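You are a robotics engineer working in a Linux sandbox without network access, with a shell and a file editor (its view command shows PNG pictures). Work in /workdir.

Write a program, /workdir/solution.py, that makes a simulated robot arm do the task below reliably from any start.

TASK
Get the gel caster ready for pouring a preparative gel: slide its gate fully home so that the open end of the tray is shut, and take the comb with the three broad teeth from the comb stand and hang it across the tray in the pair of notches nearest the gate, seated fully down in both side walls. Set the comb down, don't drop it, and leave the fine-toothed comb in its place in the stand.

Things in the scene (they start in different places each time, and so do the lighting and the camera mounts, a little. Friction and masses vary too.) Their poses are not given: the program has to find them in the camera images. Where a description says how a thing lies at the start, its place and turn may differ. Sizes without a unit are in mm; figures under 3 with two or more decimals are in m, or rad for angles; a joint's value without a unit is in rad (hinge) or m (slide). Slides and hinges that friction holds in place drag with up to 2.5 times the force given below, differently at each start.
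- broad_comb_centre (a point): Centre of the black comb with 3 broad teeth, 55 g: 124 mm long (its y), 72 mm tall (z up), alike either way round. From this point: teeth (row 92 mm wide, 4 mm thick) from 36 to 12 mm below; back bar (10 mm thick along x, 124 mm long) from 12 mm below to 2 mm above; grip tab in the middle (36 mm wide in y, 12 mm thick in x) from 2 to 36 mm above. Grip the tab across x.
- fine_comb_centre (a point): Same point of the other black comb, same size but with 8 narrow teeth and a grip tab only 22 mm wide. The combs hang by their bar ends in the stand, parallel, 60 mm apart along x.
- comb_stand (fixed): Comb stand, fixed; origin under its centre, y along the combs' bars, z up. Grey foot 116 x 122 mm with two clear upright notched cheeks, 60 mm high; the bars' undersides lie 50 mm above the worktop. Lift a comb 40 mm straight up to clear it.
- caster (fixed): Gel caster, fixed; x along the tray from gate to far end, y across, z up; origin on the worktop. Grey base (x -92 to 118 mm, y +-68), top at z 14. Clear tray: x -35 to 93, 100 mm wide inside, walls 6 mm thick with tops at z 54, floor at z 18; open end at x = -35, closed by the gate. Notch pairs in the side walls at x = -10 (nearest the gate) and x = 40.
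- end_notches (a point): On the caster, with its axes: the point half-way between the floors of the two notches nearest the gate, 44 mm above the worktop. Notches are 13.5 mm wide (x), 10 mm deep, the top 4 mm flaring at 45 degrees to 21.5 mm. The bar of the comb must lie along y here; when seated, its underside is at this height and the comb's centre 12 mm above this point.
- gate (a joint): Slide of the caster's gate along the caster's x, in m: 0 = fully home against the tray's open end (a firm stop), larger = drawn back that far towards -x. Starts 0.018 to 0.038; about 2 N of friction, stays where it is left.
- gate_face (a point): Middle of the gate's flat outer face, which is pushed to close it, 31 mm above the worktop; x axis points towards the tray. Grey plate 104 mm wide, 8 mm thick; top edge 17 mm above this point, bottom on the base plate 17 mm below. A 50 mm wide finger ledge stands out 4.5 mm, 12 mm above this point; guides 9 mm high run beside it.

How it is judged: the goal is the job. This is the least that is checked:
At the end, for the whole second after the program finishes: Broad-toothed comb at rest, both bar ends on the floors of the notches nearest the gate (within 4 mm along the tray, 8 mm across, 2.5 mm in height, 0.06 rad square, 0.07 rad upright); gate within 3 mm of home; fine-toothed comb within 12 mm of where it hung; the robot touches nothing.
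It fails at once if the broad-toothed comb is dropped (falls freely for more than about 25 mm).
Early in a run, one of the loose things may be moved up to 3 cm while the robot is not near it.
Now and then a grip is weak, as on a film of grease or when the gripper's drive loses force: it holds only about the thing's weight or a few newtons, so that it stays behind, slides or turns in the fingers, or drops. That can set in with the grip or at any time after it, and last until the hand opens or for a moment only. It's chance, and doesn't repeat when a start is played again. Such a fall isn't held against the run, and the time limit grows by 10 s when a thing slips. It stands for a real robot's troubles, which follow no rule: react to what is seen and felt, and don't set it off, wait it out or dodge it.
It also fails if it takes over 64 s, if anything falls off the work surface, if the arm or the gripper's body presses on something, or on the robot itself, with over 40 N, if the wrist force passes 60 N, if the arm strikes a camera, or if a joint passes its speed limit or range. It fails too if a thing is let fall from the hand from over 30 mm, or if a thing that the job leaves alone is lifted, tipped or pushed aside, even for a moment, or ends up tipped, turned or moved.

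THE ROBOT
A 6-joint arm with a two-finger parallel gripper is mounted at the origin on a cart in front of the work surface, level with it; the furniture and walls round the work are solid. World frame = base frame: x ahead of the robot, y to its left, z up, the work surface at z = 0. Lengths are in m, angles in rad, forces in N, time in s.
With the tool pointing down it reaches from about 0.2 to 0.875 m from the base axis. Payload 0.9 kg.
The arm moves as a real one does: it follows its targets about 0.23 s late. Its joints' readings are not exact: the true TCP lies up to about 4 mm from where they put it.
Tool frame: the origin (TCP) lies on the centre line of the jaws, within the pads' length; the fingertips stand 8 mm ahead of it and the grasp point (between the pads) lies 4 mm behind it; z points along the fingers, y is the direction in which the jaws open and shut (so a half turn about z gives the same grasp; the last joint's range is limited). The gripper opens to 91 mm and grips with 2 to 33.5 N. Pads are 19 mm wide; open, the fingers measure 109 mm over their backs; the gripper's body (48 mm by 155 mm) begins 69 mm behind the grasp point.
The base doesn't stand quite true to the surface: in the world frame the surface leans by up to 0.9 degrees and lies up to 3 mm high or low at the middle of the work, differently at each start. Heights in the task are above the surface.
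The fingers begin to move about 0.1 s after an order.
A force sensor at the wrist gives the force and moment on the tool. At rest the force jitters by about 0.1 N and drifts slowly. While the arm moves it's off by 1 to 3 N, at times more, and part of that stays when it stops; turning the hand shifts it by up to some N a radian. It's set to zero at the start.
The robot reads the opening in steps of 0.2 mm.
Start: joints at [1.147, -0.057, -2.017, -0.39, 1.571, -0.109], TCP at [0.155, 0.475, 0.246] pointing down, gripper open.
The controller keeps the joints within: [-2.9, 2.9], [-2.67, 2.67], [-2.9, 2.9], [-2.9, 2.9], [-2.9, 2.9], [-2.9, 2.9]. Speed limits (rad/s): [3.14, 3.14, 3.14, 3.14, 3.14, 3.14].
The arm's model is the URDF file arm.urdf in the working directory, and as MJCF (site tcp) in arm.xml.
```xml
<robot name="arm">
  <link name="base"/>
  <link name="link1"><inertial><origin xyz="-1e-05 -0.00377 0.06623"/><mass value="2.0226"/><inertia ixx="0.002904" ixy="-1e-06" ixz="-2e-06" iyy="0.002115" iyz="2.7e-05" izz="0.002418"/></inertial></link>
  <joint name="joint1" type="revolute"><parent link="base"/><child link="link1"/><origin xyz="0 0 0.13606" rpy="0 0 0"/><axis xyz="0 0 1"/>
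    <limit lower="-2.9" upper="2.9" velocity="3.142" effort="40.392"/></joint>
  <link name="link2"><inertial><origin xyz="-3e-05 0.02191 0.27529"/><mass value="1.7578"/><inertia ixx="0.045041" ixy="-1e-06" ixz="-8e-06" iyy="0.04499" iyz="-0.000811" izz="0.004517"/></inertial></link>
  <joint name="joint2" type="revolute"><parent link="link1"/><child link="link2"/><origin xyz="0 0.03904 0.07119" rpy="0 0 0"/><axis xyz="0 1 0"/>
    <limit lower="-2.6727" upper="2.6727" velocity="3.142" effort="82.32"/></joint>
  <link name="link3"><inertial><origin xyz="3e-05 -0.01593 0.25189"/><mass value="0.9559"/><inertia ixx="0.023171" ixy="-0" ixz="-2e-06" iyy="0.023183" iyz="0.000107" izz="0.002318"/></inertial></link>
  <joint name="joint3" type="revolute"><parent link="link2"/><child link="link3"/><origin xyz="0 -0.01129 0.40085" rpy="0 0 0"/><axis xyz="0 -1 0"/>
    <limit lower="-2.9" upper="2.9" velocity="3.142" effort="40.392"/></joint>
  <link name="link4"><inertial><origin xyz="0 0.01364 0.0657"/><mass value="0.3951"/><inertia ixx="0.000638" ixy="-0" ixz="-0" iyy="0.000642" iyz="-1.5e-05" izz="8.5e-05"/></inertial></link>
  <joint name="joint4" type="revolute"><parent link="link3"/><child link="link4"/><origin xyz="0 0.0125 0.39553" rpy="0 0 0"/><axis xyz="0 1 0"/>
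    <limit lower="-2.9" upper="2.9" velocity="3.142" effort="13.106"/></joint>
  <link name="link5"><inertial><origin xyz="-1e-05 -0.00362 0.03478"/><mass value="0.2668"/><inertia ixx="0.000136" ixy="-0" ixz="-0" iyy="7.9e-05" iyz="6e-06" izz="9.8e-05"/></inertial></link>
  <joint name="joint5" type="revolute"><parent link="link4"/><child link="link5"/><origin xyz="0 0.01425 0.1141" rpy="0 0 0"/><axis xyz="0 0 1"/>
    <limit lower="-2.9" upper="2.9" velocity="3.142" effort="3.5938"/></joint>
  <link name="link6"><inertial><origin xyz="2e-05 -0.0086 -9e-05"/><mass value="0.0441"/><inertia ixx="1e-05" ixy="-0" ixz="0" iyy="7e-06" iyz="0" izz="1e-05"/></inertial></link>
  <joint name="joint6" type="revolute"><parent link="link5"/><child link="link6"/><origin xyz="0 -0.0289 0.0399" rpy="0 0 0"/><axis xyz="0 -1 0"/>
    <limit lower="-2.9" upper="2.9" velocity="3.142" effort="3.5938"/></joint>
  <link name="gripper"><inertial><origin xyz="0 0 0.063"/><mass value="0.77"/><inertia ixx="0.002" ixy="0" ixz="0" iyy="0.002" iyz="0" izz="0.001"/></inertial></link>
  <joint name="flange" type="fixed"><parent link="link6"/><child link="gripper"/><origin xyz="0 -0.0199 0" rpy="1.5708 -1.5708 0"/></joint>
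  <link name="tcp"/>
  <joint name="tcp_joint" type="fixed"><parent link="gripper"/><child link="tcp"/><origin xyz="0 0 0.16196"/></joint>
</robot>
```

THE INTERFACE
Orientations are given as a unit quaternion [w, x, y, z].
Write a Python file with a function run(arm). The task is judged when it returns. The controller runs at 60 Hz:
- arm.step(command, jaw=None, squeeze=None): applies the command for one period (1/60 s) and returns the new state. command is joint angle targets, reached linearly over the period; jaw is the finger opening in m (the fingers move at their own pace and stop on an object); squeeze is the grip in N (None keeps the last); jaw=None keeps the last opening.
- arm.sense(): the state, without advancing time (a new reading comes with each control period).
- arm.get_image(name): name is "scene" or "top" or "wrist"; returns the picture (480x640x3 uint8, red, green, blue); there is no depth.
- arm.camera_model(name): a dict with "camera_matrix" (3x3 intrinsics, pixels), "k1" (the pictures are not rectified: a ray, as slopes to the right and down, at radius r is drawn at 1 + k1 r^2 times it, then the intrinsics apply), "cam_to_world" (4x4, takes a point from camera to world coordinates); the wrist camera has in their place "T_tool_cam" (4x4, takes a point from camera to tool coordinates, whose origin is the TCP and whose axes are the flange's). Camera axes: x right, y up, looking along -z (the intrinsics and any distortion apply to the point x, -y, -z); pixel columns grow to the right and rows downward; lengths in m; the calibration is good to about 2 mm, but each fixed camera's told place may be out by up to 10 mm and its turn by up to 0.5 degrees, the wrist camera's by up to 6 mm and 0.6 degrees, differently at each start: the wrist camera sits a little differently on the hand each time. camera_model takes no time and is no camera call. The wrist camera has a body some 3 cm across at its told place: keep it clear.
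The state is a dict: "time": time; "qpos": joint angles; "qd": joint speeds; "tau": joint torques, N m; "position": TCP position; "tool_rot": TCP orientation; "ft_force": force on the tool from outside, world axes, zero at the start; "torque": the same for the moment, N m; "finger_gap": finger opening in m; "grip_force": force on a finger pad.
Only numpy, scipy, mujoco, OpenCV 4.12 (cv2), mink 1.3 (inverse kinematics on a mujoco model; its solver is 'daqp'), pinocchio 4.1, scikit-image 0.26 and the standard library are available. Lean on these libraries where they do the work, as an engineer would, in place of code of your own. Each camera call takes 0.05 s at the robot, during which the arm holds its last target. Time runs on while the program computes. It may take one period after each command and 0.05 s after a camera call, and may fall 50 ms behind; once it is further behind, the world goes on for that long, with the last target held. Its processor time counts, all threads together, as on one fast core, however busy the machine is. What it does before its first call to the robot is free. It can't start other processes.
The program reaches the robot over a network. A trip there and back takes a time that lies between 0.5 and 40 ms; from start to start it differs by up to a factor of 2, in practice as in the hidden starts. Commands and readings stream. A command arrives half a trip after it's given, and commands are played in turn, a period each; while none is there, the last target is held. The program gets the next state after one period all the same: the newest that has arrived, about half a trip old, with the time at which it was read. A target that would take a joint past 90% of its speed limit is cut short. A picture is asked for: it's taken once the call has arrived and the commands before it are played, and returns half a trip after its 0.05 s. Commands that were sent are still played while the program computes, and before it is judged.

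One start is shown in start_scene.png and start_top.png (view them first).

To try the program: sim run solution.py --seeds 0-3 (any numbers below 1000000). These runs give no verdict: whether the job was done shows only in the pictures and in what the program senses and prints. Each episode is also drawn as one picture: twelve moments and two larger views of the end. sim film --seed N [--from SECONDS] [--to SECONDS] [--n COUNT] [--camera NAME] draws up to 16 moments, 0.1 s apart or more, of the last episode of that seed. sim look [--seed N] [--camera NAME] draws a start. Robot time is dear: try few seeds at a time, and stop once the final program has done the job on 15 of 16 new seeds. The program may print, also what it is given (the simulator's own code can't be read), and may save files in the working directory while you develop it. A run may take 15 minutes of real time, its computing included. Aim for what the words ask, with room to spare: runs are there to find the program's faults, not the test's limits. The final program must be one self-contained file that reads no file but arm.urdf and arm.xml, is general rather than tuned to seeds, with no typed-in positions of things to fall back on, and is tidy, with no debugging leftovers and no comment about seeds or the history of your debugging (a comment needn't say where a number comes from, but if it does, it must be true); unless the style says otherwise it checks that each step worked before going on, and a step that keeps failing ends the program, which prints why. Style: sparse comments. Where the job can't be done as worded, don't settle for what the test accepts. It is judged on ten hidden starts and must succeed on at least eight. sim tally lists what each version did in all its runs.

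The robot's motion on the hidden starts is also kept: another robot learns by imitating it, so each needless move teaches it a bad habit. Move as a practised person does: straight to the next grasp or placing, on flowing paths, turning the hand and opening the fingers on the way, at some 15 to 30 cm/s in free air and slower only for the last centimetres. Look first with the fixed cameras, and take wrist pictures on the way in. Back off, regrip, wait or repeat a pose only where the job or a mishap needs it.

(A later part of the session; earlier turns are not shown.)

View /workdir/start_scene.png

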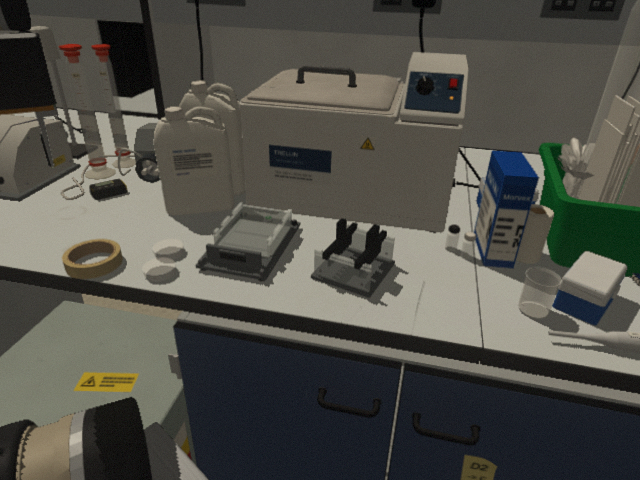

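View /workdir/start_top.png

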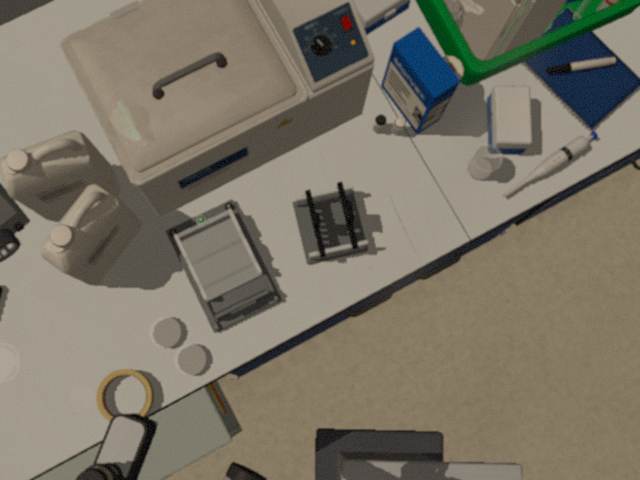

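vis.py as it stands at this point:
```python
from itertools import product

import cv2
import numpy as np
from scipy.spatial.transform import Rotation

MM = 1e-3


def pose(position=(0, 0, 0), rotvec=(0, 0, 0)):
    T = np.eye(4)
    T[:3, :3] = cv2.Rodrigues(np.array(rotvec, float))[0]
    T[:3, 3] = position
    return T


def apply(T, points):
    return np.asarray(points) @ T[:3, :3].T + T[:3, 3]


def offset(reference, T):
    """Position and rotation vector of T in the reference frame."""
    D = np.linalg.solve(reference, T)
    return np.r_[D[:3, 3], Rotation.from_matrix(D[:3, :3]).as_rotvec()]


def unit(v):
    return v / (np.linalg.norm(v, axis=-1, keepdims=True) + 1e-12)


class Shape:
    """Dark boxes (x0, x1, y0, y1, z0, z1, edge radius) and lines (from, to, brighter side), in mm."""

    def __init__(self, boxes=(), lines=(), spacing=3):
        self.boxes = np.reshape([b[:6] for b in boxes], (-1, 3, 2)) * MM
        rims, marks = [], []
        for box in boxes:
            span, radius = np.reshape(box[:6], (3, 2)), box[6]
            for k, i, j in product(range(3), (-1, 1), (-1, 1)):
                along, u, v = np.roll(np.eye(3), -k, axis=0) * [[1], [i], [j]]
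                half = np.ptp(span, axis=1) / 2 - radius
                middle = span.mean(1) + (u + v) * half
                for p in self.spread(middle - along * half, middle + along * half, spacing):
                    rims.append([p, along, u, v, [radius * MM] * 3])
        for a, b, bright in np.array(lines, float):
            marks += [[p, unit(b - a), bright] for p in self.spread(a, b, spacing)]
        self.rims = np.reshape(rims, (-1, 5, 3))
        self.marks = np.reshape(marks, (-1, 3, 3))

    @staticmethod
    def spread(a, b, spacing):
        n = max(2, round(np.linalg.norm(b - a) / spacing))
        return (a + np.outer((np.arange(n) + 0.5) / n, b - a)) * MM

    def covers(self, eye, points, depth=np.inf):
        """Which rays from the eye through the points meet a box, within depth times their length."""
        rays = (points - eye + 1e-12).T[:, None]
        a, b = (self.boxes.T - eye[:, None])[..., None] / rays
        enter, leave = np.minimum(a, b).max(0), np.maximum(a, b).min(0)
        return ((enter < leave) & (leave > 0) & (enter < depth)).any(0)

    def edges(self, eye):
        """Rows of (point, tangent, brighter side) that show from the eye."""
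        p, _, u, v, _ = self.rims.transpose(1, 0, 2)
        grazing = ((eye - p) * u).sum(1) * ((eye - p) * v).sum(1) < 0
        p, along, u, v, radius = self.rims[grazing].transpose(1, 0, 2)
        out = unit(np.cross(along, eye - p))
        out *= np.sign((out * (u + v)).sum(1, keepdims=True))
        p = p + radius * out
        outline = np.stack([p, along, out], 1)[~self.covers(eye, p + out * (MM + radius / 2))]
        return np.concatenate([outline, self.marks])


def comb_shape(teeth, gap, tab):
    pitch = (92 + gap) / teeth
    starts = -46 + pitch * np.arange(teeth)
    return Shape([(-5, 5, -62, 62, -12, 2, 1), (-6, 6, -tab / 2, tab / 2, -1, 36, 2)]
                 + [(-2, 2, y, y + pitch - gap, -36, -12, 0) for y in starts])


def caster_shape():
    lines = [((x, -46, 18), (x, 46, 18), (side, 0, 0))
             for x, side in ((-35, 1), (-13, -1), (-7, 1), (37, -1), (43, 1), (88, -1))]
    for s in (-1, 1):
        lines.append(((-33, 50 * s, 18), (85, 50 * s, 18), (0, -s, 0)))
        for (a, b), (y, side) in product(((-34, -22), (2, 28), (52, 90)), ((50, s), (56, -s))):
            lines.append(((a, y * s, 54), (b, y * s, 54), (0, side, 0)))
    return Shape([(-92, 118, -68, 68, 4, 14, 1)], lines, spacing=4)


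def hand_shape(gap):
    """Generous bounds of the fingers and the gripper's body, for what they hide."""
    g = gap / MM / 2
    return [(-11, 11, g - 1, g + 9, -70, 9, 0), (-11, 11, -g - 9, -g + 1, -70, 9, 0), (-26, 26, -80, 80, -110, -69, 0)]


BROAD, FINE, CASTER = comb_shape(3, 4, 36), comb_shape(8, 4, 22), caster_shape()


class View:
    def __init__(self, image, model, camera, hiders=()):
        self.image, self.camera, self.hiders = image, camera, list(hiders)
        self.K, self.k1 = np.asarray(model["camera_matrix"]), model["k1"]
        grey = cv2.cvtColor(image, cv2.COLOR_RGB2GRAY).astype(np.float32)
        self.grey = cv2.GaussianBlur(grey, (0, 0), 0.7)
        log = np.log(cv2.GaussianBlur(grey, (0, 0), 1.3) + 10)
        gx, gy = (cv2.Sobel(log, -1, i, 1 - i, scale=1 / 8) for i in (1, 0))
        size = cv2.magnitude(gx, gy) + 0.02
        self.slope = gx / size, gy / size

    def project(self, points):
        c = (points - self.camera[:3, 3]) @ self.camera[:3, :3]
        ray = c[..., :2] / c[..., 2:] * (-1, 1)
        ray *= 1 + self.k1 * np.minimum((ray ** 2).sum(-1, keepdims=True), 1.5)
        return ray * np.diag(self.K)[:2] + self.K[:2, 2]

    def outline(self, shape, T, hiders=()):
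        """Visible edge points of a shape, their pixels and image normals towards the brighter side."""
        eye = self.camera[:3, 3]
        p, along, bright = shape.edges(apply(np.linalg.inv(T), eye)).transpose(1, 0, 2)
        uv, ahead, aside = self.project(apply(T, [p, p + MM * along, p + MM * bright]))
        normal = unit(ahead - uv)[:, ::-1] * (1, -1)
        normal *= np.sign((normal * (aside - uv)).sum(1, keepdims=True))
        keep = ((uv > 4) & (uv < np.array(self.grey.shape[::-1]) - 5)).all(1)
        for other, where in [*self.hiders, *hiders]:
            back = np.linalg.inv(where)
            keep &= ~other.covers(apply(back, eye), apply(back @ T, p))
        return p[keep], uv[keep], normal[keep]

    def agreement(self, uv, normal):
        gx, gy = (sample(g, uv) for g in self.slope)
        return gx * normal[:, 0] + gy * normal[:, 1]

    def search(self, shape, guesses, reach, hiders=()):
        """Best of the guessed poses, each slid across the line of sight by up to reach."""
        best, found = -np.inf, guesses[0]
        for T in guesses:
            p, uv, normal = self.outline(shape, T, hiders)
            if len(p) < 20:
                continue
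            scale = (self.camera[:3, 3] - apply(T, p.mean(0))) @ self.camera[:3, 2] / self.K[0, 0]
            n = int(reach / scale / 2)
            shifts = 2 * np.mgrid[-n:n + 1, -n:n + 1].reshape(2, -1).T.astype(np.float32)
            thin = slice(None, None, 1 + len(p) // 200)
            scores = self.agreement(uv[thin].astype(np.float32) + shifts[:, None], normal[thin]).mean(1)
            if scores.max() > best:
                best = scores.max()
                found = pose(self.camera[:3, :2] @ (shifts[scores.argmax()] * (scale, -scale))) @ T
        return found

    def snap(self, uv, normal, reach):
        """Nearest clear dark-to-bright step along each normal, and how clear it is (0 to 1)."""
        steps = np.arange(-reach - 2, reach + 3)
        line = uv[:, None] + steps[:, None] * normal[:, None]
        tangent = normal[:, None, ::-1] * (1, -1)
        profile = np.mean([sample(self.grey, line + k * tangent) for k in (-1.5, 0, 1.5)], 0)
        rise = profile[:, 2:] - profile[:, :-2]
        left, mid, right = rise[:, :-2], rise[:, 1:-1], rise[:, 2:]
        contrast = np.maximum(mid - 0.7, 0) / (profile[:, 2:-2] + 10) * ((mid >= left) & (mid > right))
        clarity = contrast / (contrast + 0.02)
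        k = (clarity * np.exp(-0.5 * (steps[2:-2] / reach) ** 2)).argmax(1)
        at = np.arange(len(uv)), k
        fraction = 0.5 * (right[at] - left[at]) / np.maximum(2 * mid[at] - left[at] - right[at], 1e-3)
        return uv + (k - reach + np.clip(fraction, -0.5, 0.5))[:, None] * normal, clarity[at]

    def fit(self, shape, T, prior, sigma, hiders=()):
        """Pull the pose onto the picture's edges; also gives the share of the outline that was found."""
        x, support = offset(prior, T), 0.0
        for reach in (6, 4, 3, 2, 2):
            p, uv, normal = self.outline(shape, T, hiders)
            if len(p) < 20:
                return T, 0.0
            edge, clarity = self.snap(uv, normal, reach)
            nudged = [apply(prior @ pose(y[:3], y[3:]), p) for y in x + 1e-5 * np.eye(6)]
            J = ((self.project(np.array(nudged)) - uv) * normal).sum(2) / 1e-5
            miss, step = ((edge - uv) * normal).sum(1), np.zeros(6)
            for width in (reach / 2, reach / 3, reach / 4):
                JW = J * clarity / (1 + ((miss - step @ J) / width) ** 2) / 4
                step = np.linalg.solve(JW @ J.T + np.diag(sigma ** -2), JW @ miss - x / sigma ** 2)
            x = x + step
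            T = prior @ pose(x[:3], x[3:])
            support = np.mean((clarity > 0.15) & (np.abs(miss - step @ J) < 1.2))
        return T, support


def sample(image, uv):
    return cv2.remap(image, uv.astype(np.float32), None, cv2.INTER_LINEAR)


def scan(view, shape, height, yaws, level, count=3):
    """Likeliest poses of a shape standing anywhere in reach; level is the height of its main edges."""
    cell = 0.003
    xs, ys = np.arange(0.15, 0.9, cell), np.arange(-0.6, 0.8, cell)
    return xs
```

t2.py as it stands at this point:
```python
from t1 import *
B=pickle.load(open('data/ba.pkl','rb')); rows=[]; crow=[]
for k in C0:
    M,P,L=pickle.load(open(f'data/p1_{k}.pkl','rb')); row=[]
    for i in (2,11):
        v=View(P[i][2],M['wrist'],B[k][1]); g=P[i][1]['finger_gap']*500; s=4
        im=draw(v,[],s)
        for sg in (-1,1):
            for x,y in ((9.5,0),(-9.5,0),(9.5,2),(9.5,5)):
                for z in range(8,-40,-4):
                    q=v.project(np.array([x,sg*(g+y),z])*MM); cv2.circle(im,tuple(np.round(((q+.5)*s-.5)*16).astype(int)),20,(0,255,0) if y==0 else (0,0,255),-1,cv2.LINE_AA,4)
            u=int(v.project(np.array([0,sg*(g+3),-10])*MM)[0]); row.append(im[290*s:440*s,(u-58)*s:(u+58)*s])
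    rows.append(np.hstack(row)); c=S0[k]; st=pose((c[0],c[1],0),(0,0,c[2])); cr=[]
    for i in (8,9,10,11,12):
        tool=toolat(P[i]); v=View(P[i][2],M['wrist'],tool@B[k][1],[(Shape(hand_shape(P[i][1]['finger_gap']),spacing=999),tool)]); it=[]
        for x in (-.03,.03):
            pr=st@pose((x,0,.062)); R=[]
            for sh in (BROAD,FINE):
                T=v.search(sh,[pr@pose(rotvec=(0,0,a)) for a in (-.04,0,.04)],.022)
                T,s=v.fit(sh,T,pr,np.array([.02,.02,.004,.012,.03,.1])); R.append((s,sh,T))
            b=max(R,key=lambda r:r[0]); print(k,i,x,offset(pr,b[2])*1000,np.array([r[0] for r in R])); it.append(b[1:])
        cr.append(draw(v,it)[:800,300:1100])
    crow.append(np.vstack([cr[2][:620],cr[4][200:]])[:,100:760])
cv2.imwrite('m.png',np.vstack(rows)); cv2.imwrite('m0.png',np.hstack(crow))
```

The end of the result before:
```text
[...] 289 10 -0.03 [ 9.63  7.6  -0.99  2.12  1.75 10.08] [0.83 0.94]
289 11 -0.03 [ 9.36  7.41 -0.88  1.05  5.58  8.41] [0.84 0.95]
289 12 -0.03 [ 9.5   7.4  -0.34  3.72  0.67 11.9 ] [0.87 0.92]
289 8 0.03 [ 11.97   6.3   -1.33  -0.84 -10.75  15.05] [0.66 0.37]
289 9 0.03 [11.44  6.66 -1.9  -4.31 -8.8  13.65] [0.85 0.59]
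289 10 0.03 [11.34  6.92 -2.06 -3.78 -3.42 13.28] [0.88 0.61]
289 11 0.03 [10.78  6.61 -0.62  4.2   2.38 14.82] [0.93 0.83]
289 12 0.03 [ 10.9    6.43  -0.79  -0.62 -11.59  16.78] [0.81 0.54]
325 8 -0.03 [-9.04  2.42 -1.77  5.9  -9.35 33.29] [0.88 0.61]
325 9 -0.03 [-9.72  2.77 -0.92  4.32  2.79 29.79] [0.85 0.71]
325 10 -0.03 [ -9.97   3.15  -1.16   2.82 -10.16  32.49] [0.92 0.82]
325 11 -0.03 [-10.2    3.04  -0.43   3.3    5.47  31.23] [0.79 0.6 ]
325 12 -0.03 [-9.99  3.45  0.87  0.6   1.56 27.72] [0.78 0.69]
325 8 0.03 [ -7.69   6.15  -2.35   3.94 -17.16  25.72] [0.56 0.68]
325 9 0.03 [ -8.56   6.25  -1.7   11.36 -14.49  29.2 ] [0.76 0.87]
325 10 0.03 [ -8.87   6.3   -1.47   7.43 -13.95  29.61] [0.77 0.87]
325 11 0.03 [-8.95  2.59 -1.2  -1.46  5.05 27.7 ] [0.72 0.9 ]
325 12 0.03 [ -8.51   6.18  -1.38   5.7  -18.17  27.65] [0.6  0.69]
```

```bash
cd /workdir; python - <<'E'
v=open('vis.py').read()
v=v[v.index('def pose('):v.index('def scan(')]
v=v.replace("comb_shape(3, 4, 36)","comb_shape(3, 6, 36)")
a=v.index('def hand_shape'); b=v.index('class View')
v=v[:a]+'''def finger_boxes(gap, half_width, inner, outer, z0, z1):
    g = gap / MM / 2
    return [(-half_width, half_width, *sorted((s * (g + inner), s * (g + outer))), z0, z1, 0) for s in (-1, 1)]


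def hand_shape(gap):
    return Shape(finger_boxes(gap, 10.5, -0.5, 8, -70, 8) + [(-26, 26, -80, 80, -110, -66, 0)], spacing=None)


BROAD, FINE, CASTER = comb_shape(3, 6, 36), comb_shape(8, 4, 22), caster_shape()
COMB_PAIR = Shape([(x - 5, x + 5, -62, 62, 50, 64, 1) for x in (-30, 30)])
SHUT_GATE = Shape([(-48, -34, -53, 53, 14, 49, 0)], spacing=None)


'''+v[b:]
v=v.replace("for box in boxes:\n","for box in boxes if spacing else ():\n")
head='''"""Shut the gel caster's gate, then move the broad comb from its stand into the end notches."""
from collections import deque
from itertools import product
from pathlib import Path

import cv2
import mink
import mujoco
import numpy as np
from numpy.linalg import inv, norm
from scipy.interpolate import CubicHermiteSpline, PchipInterpolator
from scipy.spatial.transform import Rotation

MM = 1e-3
DT = 1 / 60
PICTURE_AGE = 0.06
TURN_RATE = 1.1
SQUEEZE = 25
PUSH_JAW = 0.068
GATE_HOME = -0.053  # TCP along the caster when the fingers' edges hold the gate on its stop
ATTEMPTS = 4


class Failure(Exception):
    """A step did not work."""


'''
rest='''def at(x, y, z, yaw=0):
    return pose(np.array([x, y, z]) * MM, (0, 0, yaw))


def turned(T, most, step):
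    return [T @ at(0, 0, 0, yaw) for yaw in np.arange(-most, most + step / 2, step)]


def levelled(T):
    return pose(T[:3, 3], (0, 0, np.arctan2(-T[0, 1], T[1, 1])))


def spread(x, y, z, *angles):
    return np.array([x * MM, y * MM, z * MM, *angles])


DOWN = pose(rotvec=(np.pi, 0, 0))
HALF_TURN = at(0, 0, 0, np.pi)
SEAT = at(-10, 0, 56)


def scan(view, patches, height, sweep, count=4):
    """Likeliest places in reach for a plan of patches (x0, x1, y0, y1, brightness step)."""
    cell, n = 0.004, 36
    xs, ys = np.arange(0.15, 0.88, cell), np.arange(-0.5, 0.75, cell)
    ground = np.stack(np.broadcast_arrays(xs, ys[:, None], height), -1)
    gx, gy = edge_directions(sample(view.grey, view.project(ground)), 0.7, 0.04)
    field = -cv2.Sobel(gx, -1, 1, 0) - cv2.Sobel(gy, -1, 0, 1)
    u, v = np.meshgrid(*[np.arange(-n, n + 1)] * 2)
    peaks = []
    for yaw in np.arange(0, sweep, np.pi / 30):
        x, y = u * np.cos(yaw) + v * np.sin(yaw), v * np.cos(yaw) - u * np.sin(yaw)
        plan = 0
        for *bounds, step in patches:
            x0, x1, y0, y1 = np.array(bounds) * MM / cell
            plan += step * np.clip(np.minimum.reduce([x - x0, x1 - x, y - y0, y1 - y]) + 0.5, 0, 1)
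        _, score, _, (i, j) = cv2.minMaxLoc(cv2.filter2D(field, -1, plan.astype(np.float32)))
        peaks.append((score, xs[i], ys[j], yaw))
    return [pose((x, y, 0), (0, 0, yaw)) for _, x, y, yaw in sorted(peaks, reverse=True)[:count]]


def best_fit(view, shape, guesses, sigma):
    fits = [view.fit(shape, view.search(shape, turned(T, 0.04, 0.04), 0.012), T, sigma) for T in guesses]
    return max(fits, key=lambda fit: fit[1])


def survey(top, scene):
    """Rough poses of the caster and of the stand, the stand's +x side being the likelier for the broad comb."""
    sigma = spread(20, 20, 2, 0.005, 0.005, 0.2)
    plan = [(-92, 118, -68, 68, -1), (-35, 88, -54, 54, 1)]
    caster, support = best_fit(top, CASTER, scan(top, plan, 0.016, 2 * np.pi), sigma)
    if support < 0.4:
        raise Failure("the top camera does not show the caster")
    plan = [(-58, 58, -61, 61, -0.3), (-36, -24, -62, 62, -1), (24, 36, -62, 62, -1)]
    stand, support = best_fit(top, COMB_PAIR, scan(top, plan, 0.055, np.pi), sigma)
    if support < 0.4:
        raise Failure("the top camera does not show the combs")

    def likeness(T):
        slots = (BROAD, T @ at(30, 0, 62)), (FINE, T @ at(-30, 0, 62))
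        return sum(view.match(shape, view.search(shape, [slot], 0.02))
                   for view, (shape, slot) in product((top, scene), slots))

    return levelled(caster), levelled(max((stand, stand @ HALF_TURN), key=likeness))


class Robot:
    """Smooth Cartesian paths that can be changed on the move, and pictures with their poses."""

    def __init__(self, arm):
        self.joints = mink.Configuration(mujoco.MjModel.from_xml_path("arm.xml"))
        self.task = mink.FrameTask("tcp", "site", position_cost=1.0, orientation_cost=0.3)
        self.limits = [mink.ConfigurationLimit(self.joints.model)]
        self.arm = arm
        self.history = deque([arm.sense()], maxlen=12)
        self.joints.update(self.state["qpos"])
        self.mount = np.asarray(arm.camera_model("wrist")["T_tool_cam"])
        self.jaw = self.gap
        self.halt()

    @property
    def state(self):
        return self.history[-1]

    @property
    def tool(self):
        return self.pose_in(self.state)

    @property
    def gap(self):
        return self.state["finger_gap"]

    @staticmethod
    def pose_in(state):
        return pose(state["position"], Rotation.from_quat(state["tool_rot"], scalar_first=True).as_rotvec())

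    @staticmethod
    def coordinates(T):
        """Position, yaw, pitch and roll, with the yaw on the branch that the last joint can reach."""
        yaw, pitch, roll = Rotation.from_matrix((T @ DOWN)[:3, :3]).as_euler("ZYX")
        bearing = np.arctan2(T[1, 3], T[0, 3])
        return np.r_[T[:3, 3], bearing + (yaw - bearing + np.pi) % (2 * np.pi) - np.pi, pitch, roll]

    def force(self, readings=2):
        return np.mean([s["ft_force"] for s in list(self.history)[-readings:]], 0)

    def halt(self):
        self.target, self.velocity = self.coordinates(self.tool), np.zeros(6)
        self.plan((self.tool, 1))

    def plan(self, *legs):
        """Set a path through the legs' (tool pose, mean speed) that carries on from the present motion."""
        points, times = [self.target], [0]
        for T, speed in legs:
            points.append(self.coordinates(T))
            change = points[-1] - points[-2]
            times.append(times[-1] + max(norm(change[:3]) / speed, norm(change[3:]) / TURN_RATE, 0.1))
        slopes = PchipInterpolator(times, points)(times, 1)
        slopes[0], slopes[-1] = self.velocity, 0
        self.path, self.clock = CubicHermiteSpline(times, points, slopes), 0

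    def step(self):
        self.clock += DT
        t = min(self.clock, self.path.x[-1])
        self.target, self.velocity = self.path(t), self.path(t, 1)
        T = pose(self.target[:3], Rotation.from_euler("ZYX", self.target[3:]).as_rotvec()) @ DOWN
        self.task.set_target(mink.SE3.from_matrix(T))
        for _ in range(2):
            speeds = mink.solve_ik(self.joints, [self.task], DT, "daqp", 1e-6, limits=self.limits)
            self.joints.integrate_inplace(speeds, DT)
        self.history.append(self.arm.step(self.joints.q, self.jaw, SQUEEZE))

    def follow(self, until=lambda: False, leg=None, linger=LAG):
        """Run to linger seconds past the end of a leg (the last by default); True if until came first."""
        end = self.path.x[-1 if leg is None else leg + 1] + linger
        while self.clock < end:
            self.step()
            if until():
                return True
            if norm(self.force()) > 30:
                self.halt()
                raise Failure("the hand ran into something")
        return False

    def look(self, name="wrist"):
        image, model = self.arm.get_image(name), self.arm.camera_model(name)
        before, after = self.state, self.arm.sense()
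        self.history.append(after)
        if name != "wrist":
            return View(image, model, np.asarray(model["cam_to_world"]))
        back = offset(self.tool, self.pose_in(before)) * PICTURE_AGE / max(after["time"] - before["time"], 0.05)
        tool = self.tool @ pose(back[:3], back[3:])
        return View(image, model, tool @ self.mount, [(hand_shape(self.gap), tool)], tool)

    def calibrate_camera(self):
        """Correct the wrist camera's mount from where it shows the black finger pads."""
        view = self.look()
        view.hiders = []
        pads = Shape(finger_boxes(self.gap, 8.7, 0.2, 2.5, -36.3, 5.5), spacing=1)
        guess = view.search(pads, [view.tool], 0.009)
        seen, support = view.fit(pads, guess, view.tool, spread(4, 4, 4, 0.006, 0.006, 0.006))
        if support < 0.5:
            raise Failure("the wrist camera does not show the finger pads")
        self.mount = inv(seen) @ view.camera


class Job:
    def __init__(self, arm):
        self.robot = Robot(arm)
        self.robot.calibrate_camera()
        self.caster, self.stand = survey(self.robot.look("top"), self.robot.look("scene"))

    def locate_caster(self, view, reach, turn, hiders=()):
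        guess = view.search(CASTER, turned(self.caster, turn, 0.02), reach * MM, hiders)
        sigma = spread(reach, reach, 4, 0.008, 0.008, 0.05)
        caster, support = view.fit(CASTER, guess, self.caster, sigma, hiders)
        if support > 0.45:
            self.caster = caster
        return support > 0.45

    def shut_gate(self):
        """Push the gate's face with the fingers' edges, one on each side of the ledge."""
        robot, rough = self.robot, self.caster

        def spot(x, z):
            return levelled(self.caster @ at(x, 0, z)) @ DOWN

        robot.jaw = PUSH_JAW
        robot.plan((spot(-108, 130), 0.22), (spot(-106, 80), 0.09))
        robot.follow(leg=0)
        if not any(self.locate_caster(robot.look(), 28, 0.04) for _ in range(ATTEMPTS)):
            raise Failure("the wrist camera does not show the caster")
        self.stand = pose(self.caster[:3, 3] - rough[:3, 3]) @ self.stand
        home = GATE_HOME / MM
        robot.plan((spot(-104, 52), 0.13), (spot(-93, 34), 0.08), (spot(home - 3, 34), 0.06),
                   (spot(home + 8, 34), 0.012))
        robot.follow(leg=0)
        free, along = robot.force(12), self.caster[:3, 0]
        stopped = robot.follow(lambda: (free - robot.force()) @ along > 11)
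        short = GATE_HOME - offset(self.caster, robot.tool)[0]
        robot.halt()
        if not stopped or abs(short) > 0.003:
            raise Failure(f"the gate met no stop at home ({short / MM:.1f} mm short)")
        print(f"Gate on its stop, {short / MM:+.1f} mm from where the camera put it.")
        return [(spot(home - 7, 50), 0.08), (spot(home - 9, 105), 0.2)]

    def find_combs(self, way_out):
        """Tell the combs apart with the wrist camera on the way to the stand."""
        robot = self.robot
        slots = [self.stand @ at(x, 0, 62) for x in (30, -30)]
        grasp = self.upright_grasp(slots[0])
        robot.plan(*way_out, (grasp @ at(-25, 0, -75), 0.2), (grasp @ at(-5, 0, -48), 0.07))
        robot.follow(leg=1)
        robot.jaw = 0.036
        robot.follow(leg=2)
        sigma = spread(15, 30, 3, 0.015, 0.03, 0.1)
        for _ in range(ATTEMPTS):
            view = robot.look()
            fits = []
            for slot in slots:
                guess = view.search(BAR, turned(slot, 0.06, 0.03), 0.02)
                fits.append([view.fit(shape, guess, slot, sigma) for shape in (BROAD, FINE)])
            lead = (fits[0][0][1] - fits[0][1][1]) - (fits[1][0][1] - fits[1][1][1])
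            side = int(lead < 0)
            (self.comb, support), (self.fine, _) = fits[side][0], fits[1 - side][1]
            if support > 0.55 and abs(lead) > 0.06:
                return
        raise Failure("the wrist camera cannot tell the combs apart")

    def nearest(self, tools):
        here = self.robot.target
        return min(tools, key=lambda T: abs(self.robot.coordinates(T)[3] - here[3]))

    def upright_grasp(self, comb):
        return self.nearest([levelled(comb @ at(0, 0, 14, yaw)) @ DOWN for yaw in (-np.pi / 2, np.pi / 2)])

    def pick(self):
        robot = self.robot
        grasp = self.upright_grasp(self.comb)
        robot.plan((grasp @ at(0, 0, -36), 0.1), (grasp, 0.08))
        robot.follow(linger=0.1)
        robot.jaw = 0
        robot.follow(lambda: robot.state["grip_force"] > 0.7 * SQUEEZE, linger=1.2)
        if abs(robot.gap - 0.012) > 0.002:
            raise Failure("the fingers missed the comb's tab")
        self.held = inv(robot.tool) @ self.comb

    def locate_held(self, view):
        prior = view.tool @ self.held
        comb, support = view.fit(BROAD, view.search(BROAD, [prior], 0.003), prior, spread(1, 3, 2, 0.03, 0.02, 0.02))
        self.held = inv(view.tool) @ comb
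        return comb

    def place(self):
        robot = self.robot

        def over_seat(height):
            return at(0, 0, height) @ levelled(self.caster @ SEAT) @ flip @ inv(self.held)

        flip = min((np.eye(4), HALF_TURN), key=lambda F: norm(offset(self.comb, self.caster @ F)[3:]))
        start = robot.tool
        robot.plan((at(0, 0, 75) @ start, 0.15), (over_seat(92), 0.2), (over_seat(45), 0.08))
        robot.follow(leg=1, linger=0.35)
        view = robot.look()
        comb = self.locate_held(view)
        self.locate_caster(view, 5, 0.02, [(BROAD, comb), (SHUT_GATE, self.caster)])
        robot.plan((over_seat(38), 0.1), (over_seat(12), 0.08), (over_seat(2), 0.03), (over_seat(-4), 0.008))
        robot.follow(leg=1, linger=0.1)
        free = robot.force(12)
        touched = robot.follow(lambda: (robot.force() - free)[2] > 4)
        print(touched, offset(over_seat(0), robot.tool) / MM)
        robot.halt()
        robot.jaw = 0.034
        robot.follow(lambda: robot.gap > 0.02, linger=1)
        robot.plan((at(0, 0, 70) @ robot.tool, 0.12))
        robot.follow()
        view = robot.look()
        seat = self.caster @ SEAT
        comb, support = view.fit(BROAD, view.search(BROAD, [seat], 0.008), seat, spread(5, 5, 5, 0.05, 0.05, 0.05))
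        self.locate_caster(view, 5, 0.02, [(BROAD, comb), (SHUT_GATE, self.caster)])
        print(offset(self.caster @ SEAT, comb) / MM, support)


def run(arm):
    cv2.setNumThreads(1)
    try:
        job = Job(arm)
        job.find_combs(job.shut_gate())
        job.pick()
        job.place()
    except Failure as failure:
        print(f"Stopped: {failure}.")
'''
v=v.replace('''camera, hiders=()):
        self.image, self.camera, self.hiders = image, camera, list(hiders)''','''camera, hiders=(), tool=None):
        self.camera, self.hiders, self.tool = camera, hiders, tool''')
a=v.index("        log = np.log"); b=v.index("\n    def project")
v=v[:a]+"        self.slope = edge_directions(grey, 1.3, 0.02)\n"+v[b:]
v=v.replace('''    def search(''','''    def match(self, shape, T):
        _, uv, normal = self.outline(shape, T)
        return self.agreement(uv[None], normal).mean() if len(uv) >= 20 else 0.0

    def search(''')
v+='''def edge_directions(grey, blur, faint):
    """Brightness gradient, scaled to about unit length wherever there is a clear edge."""
    log = np.log(cv2.GaussianBlur(grey, (0, 0), blur) + 10)
    gx, gy = (cv2.Sobel(log, -1, i, 1 - i, scale=1 / 8) for i in (1, 0))
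    size = cv2.magnitude(gx, gy) + faint
    return gx / size, gy / size


'''
v=v.replace("COMB_PAIR =","BAR = Shape([(-5, 5, -62, 62, -12, 2, 1)])\nCOMB_PAIR =")
open('solution.py','w').write(head.replace("PICTURE_AGE","LAG = 0.23\nPICTURE_AGE")+v+rest)
E
cat > t4.py <<'E'
from solution import *
import solution as S, pickle,glob,time
np.set_printoptions(precision=3,suppress=True,linewidth=200); cv2.setNumThreads(1)
def d(T): return np.r_[T[:3,3],np.arctan2(T[1,0],T[0,0])]
for k in (223,289,325):
    M,P,L=pickle.load(open(f'data/p1_{k}.pkl','rb')); t=time.process_time()
    c,s=survey(*[View(P[i][2],M[n],M[n]['cam_to_world']) for i,n in enumerate(('top','scene'))]); print(d(c),d(s),time.process_time()-t)
bf=S.best_fit
def b2(*a):
    r=bf(*a); print(d(r[0]),round(r[1],2),[int(norm(offset(r[0],g)[:3])<.02) for g in a[2]],end=' | '); return r
S.best_fit=b2
for f in sorted(glob.glob('tops/*')):
    v=View(cv2.imread(f)[...,::-1].copy(),M['top'],M['top']['cam_to_world']); survey(v,v); print()
E
OMP_NUM_THREADS=1 python t4.py
cat > harness.txt <<'E'

import pickle, time
_run, _fit = run, View.fit
FITS=[]; PICS=[]; LOG=[]
_init=View.__init__
def init(self,image,*a,**k):
    _init(self,image,*a,**k); self.n=len(PICS); PICS.append((image,a,k,len(LOG)))
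View.__init__=init
def fit(self,shape,T,prior,sigma,hiders=(),**k):
    r=_fit(self,shape,T,prior,sigma,hiders,**k)
    name=next((k for k,v in globals().items() if v is shape),'pads')
    FITS.append((self.n,name,r[0],r[1],prior))
    if self.tool is not None and VERBOSE: print(self.n,round(LOG[-1][1]['time'],2) if LOG else 0,name,offset(prior,r[0])*1000,round(r[1],2))
    return r
View.fit=fit
VERBOSE=True
def fault(log,jaw,sq): return jaw,sq
class W:
    def __init__(s,a): s.a=a
    def __getattr__(s,n): return getattr(s.a,n)
    def step(s,q,jaw=None,sq=None):
        st=s.a.step(q,*fault(LOG,jaw,sq)); LOG.append((np.array(q),st,jaw)); return st
def run(arm):
    np.set_printoptions(precision=1,suppress=True,linewidth=200)
    try: _run(W(arm))
    finally:
        n='data/r_%d.pkl'%(time.time()*1000%1e8); print(n)
        pickle.dump(([(i,a[0],a[1],a[3] if len(a)>3 else None,l) for i,a,k,l in PICS],FITS,LOG),open(n,'wb'))
E
```

```text
[0.546 0.227 0.001 0.437] [ 0.482  0.376  0.    -0.91 ] 0.28122109399999995
[ 0.475  0.289 -0.     0.692] [ 0.586  0.082  0.    -1.105] 0.26828054700000004
[0.454 0.326 0.    0.587] [ 0.683  0.419  0.    -2.619] 0.27168253900000006
[0.492 0.286 0.001 0.7  ] 0.81 [1, 1, 0, 0] | [0.605 0.075 0.    2.04 ] 0.86 [1, 1, 0, 0] | 
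[ 0.584  0.108 -0.     0.732] 0.84 [1, 0, 1, 0] | [ 0.52   0.292 -0.     1.994] 0.85 [1, 1, 1, 0] | 
[0.437 0.328 0.    0.547] 0.76 [0, 1, 0, 0] | [ 0.556  0.126 -0.     2.273] 0.99 [1, 1, 0, 1] | 
[ 0.588  0.158 -0.001  0.467] 0.88 [1, 1, 0, 0] | [ 0.488  0.278 -0.     1.914] 0.91 [1, 1, 1, 0] | 
[0.526 0.14  0.    0.393] 0.89 [1, 1, 0, 0] | [0.421 0.308 0.    1.531] 0.94 [1, 1, 0, 0] | 
[ 0.485  0.324 -0.001  0.436] 0.81 [1, 0, 1, 0] | [ 0.529  0.136 -0.     1.802] 0.87 [1, 1, 1, 0] | 
[0.502 0.347 0.001 0.495] 0.85 [1, 0, 1, 0] | [0.63  0.2   0.    2.007] 0.74 [1, 1, 1, 0] | 
[0.444 0.376 0.001 0.655] 0.87 [1, 1, 0, 0] | [0.5  0.2  0.   2.52] 0.92 [1, 1, 1, 0] | 
[0.57  0.089 0.001 0.354] 0.89 [1, 1, 0, 0] | [0.426 0.308 0.    1.95 ] 0.88 [1, 1, 1, 0] | 
[ 0.48   0.366 -0.001  0.474] 0.79 [1, 1, 0, 0] | [ 0.61   0.086 -0.     1.849] 0.89 [1, 1, 0, 1] | 
[0.606 0.146 0.001 0.525] 0.68 [1, 0, 1, 1] | [0.466 0.274 0.    2.203] 0.72 [1, 1, 1, 0] | 
[ 0.539  0.223 -0.     0.455] 0.82 [1, 1, 0, 0] | [ 0.472  0.37  -0.     2.245] 0.92 [1, 1, 0, 1] | 
[ 0.464  0.34  -0.001  0.364] 0.81 [1, 1, 0, 0] | [0.598 0.15  0.    2.269] 0.85 [1, 1, 0, 1] | 
[ 0.482  0.26  -0.002  0.419] 0.81 [1, 0, 1, 1] | [ 0.588  0.072 -0.     1.715] 0.85 [1, 1, 1, 0] | 
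[ 0.454  0.299 -0.     0.573] 0.83 [1, 1, 0, 0] | [ 0.609  0.192 -0.     2.592] 0.9 [1, 0, 1, 0] | 
[ 0.574  0.166 -0.     0.415] 0.84 [1, 0, 1, 1] | [ 0.515  0.303 -0.     1.943] 0.92 [1, 1, 0, 0] | 
[ 0.435  0.297 -0.001  0.581] 0.81 [1, 1, 0, 0] | [ 0.578  0.089 -0.     1.911] 0.88 [1, 1, 1, 0] | 
[ 0.577  0.102 -0.001  0.402] 0.74 [1, 1, 1, 0] | [ 0.515  0.342 -0.     2.225] 0.85 [1, 1, 1, 0] | 
[0.462 0.342 0.001 0.551] 0.73 [0, 1, 0, 0] | [ 0.514  0.185 -0.     2.075] 0.86 [1, 0, 1, 0] | 
[0.454 0.326 0.    0.587] 0.87 [1, 0, 1, 0] | [0.683 0.419 0.    0.522] 0.73 [0, 0, 1, 0] | 
[0.552 0.144 0.001 0.492] 0.9 [1, 1, 0, 0] | [0.479 0.332 0.    1.766] 0.76 [1, 1, 1, 0] | 
[ 0.469  0.331 -0.001  0.517] 0.81 [1, 0, 1, 1] | [ 0.57   0.177 -0.     2.368] 0.93 [1, 1, 0, 1] | 
[0.575 0.139 0.    0.488] 0.89 [1, 1, 0, 0] | [0.503 0.306 0.    1.865] 0.77 [1, 1, 1, 0] | 
[0.524 0.285 0.001 0.482] 0.82 [1, 1, 0, 0] | [0.601 0.116 0.    1.8  ] 0.82 [1, 1, 1, 0] |
```

```bash
cd /workdir; python - <<'E'
s=open('solution.py').read()
a=s.index("def scan("); b=s.index("    def likeness")
s=s[:a]+'''def scan(view, patches, height, sweep, faint, count=4):
    """Likeliest places in reach for a ground plan of patches (x0, x1, y0, y1, brightness step)."""
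    cell, n = 0.004, 36
    xs, ys, yaws = np.arange(0.15, 0.88, cell), np.arange(-0.5, 0.75, cell), np.arange(0, sweep, np.pi / 45)
    ground = np.stack(np.broadcast_arrays(xs, ys[:, None], height), -1)
    gx, gy = edge_directions(sample(view.grey, view.project(ground)), 0.7, faint)
    field = -cv2.Sobel(gx, -1, 1, 0) - cv2.Sobel(gy, -1, 0, 1)
    u, v = np.meshgrid(*[np.arange(-n, n + 1)] * 2)
    scores = []
    for yaw in yaws:
        x, y = u * np.cos(yaw) + v * np.sin(yaw), v * np.cos(yaw) - u * np.sin(yaw)
        plan = 0
        for *bounds, step in patches:
            x0, x1, y0, y1 = np.array(bounds) * MM / cell
            plan += step * np.clip(np.minimum.reduce([x - x0, x1 - x, y - y0, y1 - y]) + 0.5, 0, 1)
        scores.append(cv2.filter2D(field, -1, plan.astype(np.float32)))
    scores = np.array(scores)
    peaks = peak_local_max(scores.max(0), min_distance=3, threshold_rel=0.6, num_peaks=count)
    return [pose((xs[i], ys[j], 0), (0, 0, yaws[scores[:, j, i].argmax()])) for j, i in peaks]


def survey(top, scene):
    """Rough poses of the caster and of the stand, the stand's +x side being the likelier for the broad comb."""

    def best(name, shape, guesses):
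        fits = [top.fit(shape, top.search(shape, [T], 0.01), T, spread(20, 20, 2, 0.005, 0.005, 0.2)) for T in guesses]
        fits = [(T, support) for T, support in fits if support > 0.4]
        if not fits:
            raise Failure(f"the top camera does not show the {name}")
        return max(fits, key=lambda fit: fit[1] + scene.match(shape, scene.search(shape, [fit[0]], 0.025)))[0]

    plan = [(-92, 118, -68, 68, -1), (-35, 88, -54, 54, 1)]
    caster = best("caster", CASTER, scan(top, plan, 0.016, 2 * np.pi, 0.02))
    plan = [(-58, 58, -61, 61, -0.5), (-36, -24, -62, 62, -1), (24, 36, -62, 62, -1)]
    stand = best("comb stand", FULL_STAND, scan(top, plan, 0.055, np.pi, 0.1))

'''+s[b:]
s=s.replace("import Rotation\n","import Rotation\nfrom skimage.feature import peak_local_max\n")
s=s.replace("COMB_PAIR = Shape([(x - 5, x + 5, -62, 62, 50, 64, 1) for x in (-30, 30)])","""FULL_STAND = Shape([(-58, 58, -61, 61, 0, 8, 1)] + [
    (x - t, x + t, -w, w, z0, z1, 1)
    for x, (t, w, z0, z1) in product((-30, 30), ((2, 46, 26, 50), (5, 62, 50, 64), (6, 14, 64, 98)))])""")
open('solution.py','w').write(s)
E
cat > t4.py <<'E'
from solution import *
import solution as S, pickle,glob,time
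np.set_printoptions(precision=3,suppress=True,linewidth=200); cv2.setNumThreads(1)
def d(T): return np.r_[T[:3,3],np.arctan2(T[1,0],T[0,0])]
pl=S.peak_local_max
def p2(a,**k):
    r=pl(a,**k); print([int(a[j,i]) for j,i in r],end=' '); return r
S.peak_local_max=p2
f0=View.fit
def f2(*a):
    r=f0(*a); print(round(r[1],2),end=' '); return r
View.fit=f2
for k in (223,289,325):
    M,P,L=pickle.load(open(f'data/p1_{k}.pkl','rb')); t=time.process_time()
    c,s=survey(*[View(P[i][2],M[n],M[n]['cam_to_world']) for i,n in enumerate(('top','scene'))]); print(d(c),d(s),time.process_time()-t)
for f in sorted(glob.glob('tops/*')):
    v=View(cv2.imread(f)[...,::-1].copy(),M['top'],M['top']['cam_to_world']); print(*map(d,survey(v,v)))
E
OMP_NUM_THREADS=1 python t4.py; cat solution.py harness.txt > dev.py; sim run dev.py --seeds 1-2
```

```text
[1560, 1370, 1006] 0.77 0.58 0.51 [789, 585, 559, 516] 0.98 0.34 0.55 0.48 [0.546 0.227 0.001 0.437] [ 0.482  0.377  0.    -0.912] 0.417917263
[1572, 1380] 0.88 0.62 [863, 606, 575, 529] 0.84 0.43 0.62 0.46 [ 0.475  0.289 -0.     0.692] [ 0.588  0.083 -0.    -1.109] 0.4029083499999999
[1359, 1274, 904, 897] 0.86 0.59 0.29 0.37 [838, 545, 527] 0.85 0.4 0.5 [0.454 0.326 0.    0.587] [ 0.532  0.169 -0.     2.265] 0.4025450209999999
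[1495, 1301, 979, 898] 0.79 0.64 0.32 0.33 [858, 599, 582, 538] 0.93 0.57 0.32 0.49 [0.492 0.286 0.001 0.7  ] [ 0.61   0.077  0.    -1.107]
[1305, 1286, 914, 902] 0.84 0.66 0.28 0.23 [870, 560, 545] 1.0 0.41 0.25 [ 0.584  0.108 -0.     0.732] [0.519 0.292 0.    1.996]
[1193, 1163, 984, 940] 0.53 0.76 0.28 0.27 [804, 540, 499] 0.8 0.36 0.51 [0.437 0.328 0.    0.547] [ 0.557  0.128 -0.    -0.874]
[1442, 1290, 1019, 1015] 0.88 0.73 0.55 0.27 [775, 501, 473] 0.98 0.4 0.34 [ 0.588  0.158 -0.001  0.467] [ 0.487  0.279 -0.001 -1.23 ]
[1513, 1296, 995, 953] 0.89 0.62 0.3 0.25 [927, 573] 0.99 0.44 [0.526 0.14  0.    0.393] [ 0.42   0.308 -0.    -1.614]
[1645, 1456, 1038, 1022] 0.81 0.58 0.46 0.54 [839, 544] 0.93 0.28 [ 0.485  0.324 -0.001  0.436] [ 0.533  0.137 -0.001  1.799]
[1395, 1216, 913, 888] 0.85 0.64 0.24 0.39 [741, 650, 469] 0.88 0.89 0.42 [0.502 0.347 0.001 0.495] [ 0.63   0.2    0.001 -1.128]
[1528, 1255] 0.87 0.67 [836] 0.83 [0.444 0.376 0.001 0.655] [0.499 0.201 0.    2.516]
[1440, 1321, 1142, 1014] 0.88 0.57 0.53 0.4 [755, 472] 0.76 0.52 [0.57  0.089 0.001 0.353] [ 0.425  0.308  0.    -1.192]
[1554, 1291] 0.79 0.62 [842, 539] 0.92 0.35 [ 0.48   0.366 -0.001  0.474] [ 0.618  0.089 -0.     1.847]
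[1516, 1352, 984, 976] 0.68 0.65 0.35 0.36 [750, 482, 460] 0.88 0.41 0.51 [0.606 0.146 0.001 0.524] [0.464 0.273 0.001 2.211]
[1566, 1418, 1028, 1006] 0.82 0.58 0.51 0.53 [806, 601, 579, 518] 0.99 0.43 0.57 0.45 [ 0.539  0.223 -0.     0.455] [ 0.473  0.371 -0.    -0.893]
[1669, 1406, 1071, 1049] 0.81 0.68 0.51 0.58 [821, 518] 0.8 0.4 [ 0.464  0.34  -0.001  0.364] [ 0.601  0.151 -0.001 -0.875]
[1577, 1345, 1029] 0.81 0.61 0.33 [816] 0.88 [ 0.482  0.26  -0.002  0.419] [ 0.588  0.072 -0.001 -1.419]
[1530, 1216] 0.84 0.53 [776, 666, 594, 489] 0.75 0.46 0.51 0.32 [ 0.454  0.299 -0.     0.573] [ 0.611  0.194 -0.     2.595]
[1467, 1246, 963, 952] 0.84 0.69 0.28 0.36 [730, 510] 0.98 0.48 [ 0.574  0.166 -0.     0.415] [ 0.515  0.304 -0.     1.935]
[1519, 1350, 1305, 1135] 0.81 0.66 0.46 0.64 [864] 0.93 [ 0.435  0.297 -0.001  0.581] [ 0.582  0.09  -0.001 -1.229]
[1230, 951, 925, 893] 0.74 0.63 0.35 0.28 [803, 794, 558, 537] 0.98 0.98 0.41 0.51 [ 0.577  0.102 -0.001  0.402] [ 0.516  0.344 -0.    -0.923]
[1158, 1145, 976, 933] 0.72 0.57 0.28 0.36 [748, 664, 577, 552] 0.87 0.33 0.36 0.4 [0.462 0.342 0.001 0.551] [0.519 0.188 0.    2.071]
[1364, 1284, 902, 895] 0.87 0.59 0.32 0.3 [838, 544, 527] 0.84 0.42 0.48 [0.454 0.326 0.    0.587] [ 0.532  0.169 -0.     2.265]
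[1466, 1341, 943, 940] 0.9 0.69 0.31 0.35 [921] 0.99 [0.552 0.144 0.001 0.492] [ 0.477  0.332  0.001 -1.382]
[1475, 1304, 989, 935] 0.81 0.65 0.57 0.3 [778, 512] 0.79 0.41 [ 0.469  0.331 -0.001  0.517] [ 0.571  0.18  -0.001  2.362]
[1273, 1210, 932, 899] 0.89 0.68 0.28 0.44 [787, 513, 503, 485] 0.98 0.27 0.3 0.43 [0.575 0.139 0.    0.488] [ 0.509  0.308  0.    -1.273]
[1403, 1267, 939, 926] 0.82 0.67 0.32 0.23 [872, 735, 546, 536] 0.96 0.97 0.52 0.37 [0.524 0.285 0.001 0.481] [0.603 0.118 0.    1.791]
seed 1: ran (13.84 s, 0.52 s of it while the program computed)
  peaks (forces smoothed over 0.04 s; joint_speed as a share of its limit): {'wrist_N': 23.72, 'joint_speed': 0.62}
  printed:
    0 0 pads [-1.8 -4.3 -0.5  4.7 -0.7  2.1] 0.91
    3 2.58 CASTER [ -3.1 -10.7   1.3   6.5   1.   15.9] 0.69
    Gate on its stop, -0.3 mm from where the camera put it.
    4 6.41 BROAD [ 2.1  2.  -2.2  3.7 13.4 19.1] 0.93
    4 6.41 FINE [ 2.2  2.3 -2.2 -0.  14.2 17.9] 0.87
    4 6.41 BROAD [ 1.1  1.9  0.3  2.5 18.3 12.4] 0.84
    4 6.41 FINE [ 0.6  2.9 -2.2 -2.9 12.2 13.9] 0.94
    5 9.93 BROAD [ 0.6  0.9  0.3  2.5  4.7 -1.5] 0.61
    5 9.93 CASTER [ 0.  -0.3 -1.   4.4  4.6  0.2] 0.64
    True [ 1.2 -0.8 -0.1  2.2  6.  -0.2]
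    6 12.46 BROAD [  1.1  -0.9   0.1 -32.6   8.4   6.3] 0.93
    6 12.46 CASTER [ 0.  -0.  -1.1  1.4 -0.1 -0.4] 0.61
    [  1.1  -0.8   1.2 -34.    8.6   6.7] 0.9322033898305084
    data/r_88499513.pkl
seed 2: ran (13.62 s, 0.49 s of it while the program computed)
  peaks (forces smoothed over 0.04 s; joint_speed as a share of its limit): {'wrist_N': 26.16, 'joint_speed': 0.59}
  printed:
    0 0 pads [-4.   0.5  1.  -0.2 -0.9  4.6] 0.89
    3 2.87 CASTER [-9.7  5.  -1.3  0.5 -1.8  9.7] 0.73
    Gate on its stop, +0.0 mm from where the camera put it.
    4 6.15 BROAD [ 2.7 -3.8 -0.2  6.7 -0.4 11.8] 0.88
    4 6.15 FINE [ 2.8 -3.2 -0.7  0.5  6.1 10.4] 0.78
    4 6.15 BROAD [ 2.1 -3.2 -0.5 -0.4 20.6 17.1] 0.78
    4 6.15 FINE [ 2.2 -3.4 -0.3  6.2 24.2 16.7] 0.92
    5 9.57 BROAD [  0.3   1.1   0.2  10.8 -12.5  -1.5] 0.94
    5 9.57 CASTER [ 1.3 -0.2  0.1  4.2 -4.2 -2.4] 0.71
    True [-0.1  0.8  0.9 -2.8 -0.2 -0.1]
    6 12.22 BROAD [  1.4  -0.1   0.3  28.5 -13.1   2.5] 0.9
    6 12.22 CASTER [-0.  -0.1 -0.9  3.7 -3.9  1.4] 0.59
    [ 1.7  0.2  1.2 24.8 -9.2  1.1] 0.8983050847457628
    data/r_88500317.pkl
seed 1 drawn, picture: /workdir/pics/film_7_1.png
seed 2 drawn, picture: /workdir/pics/film_7_2.png
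2 run
```

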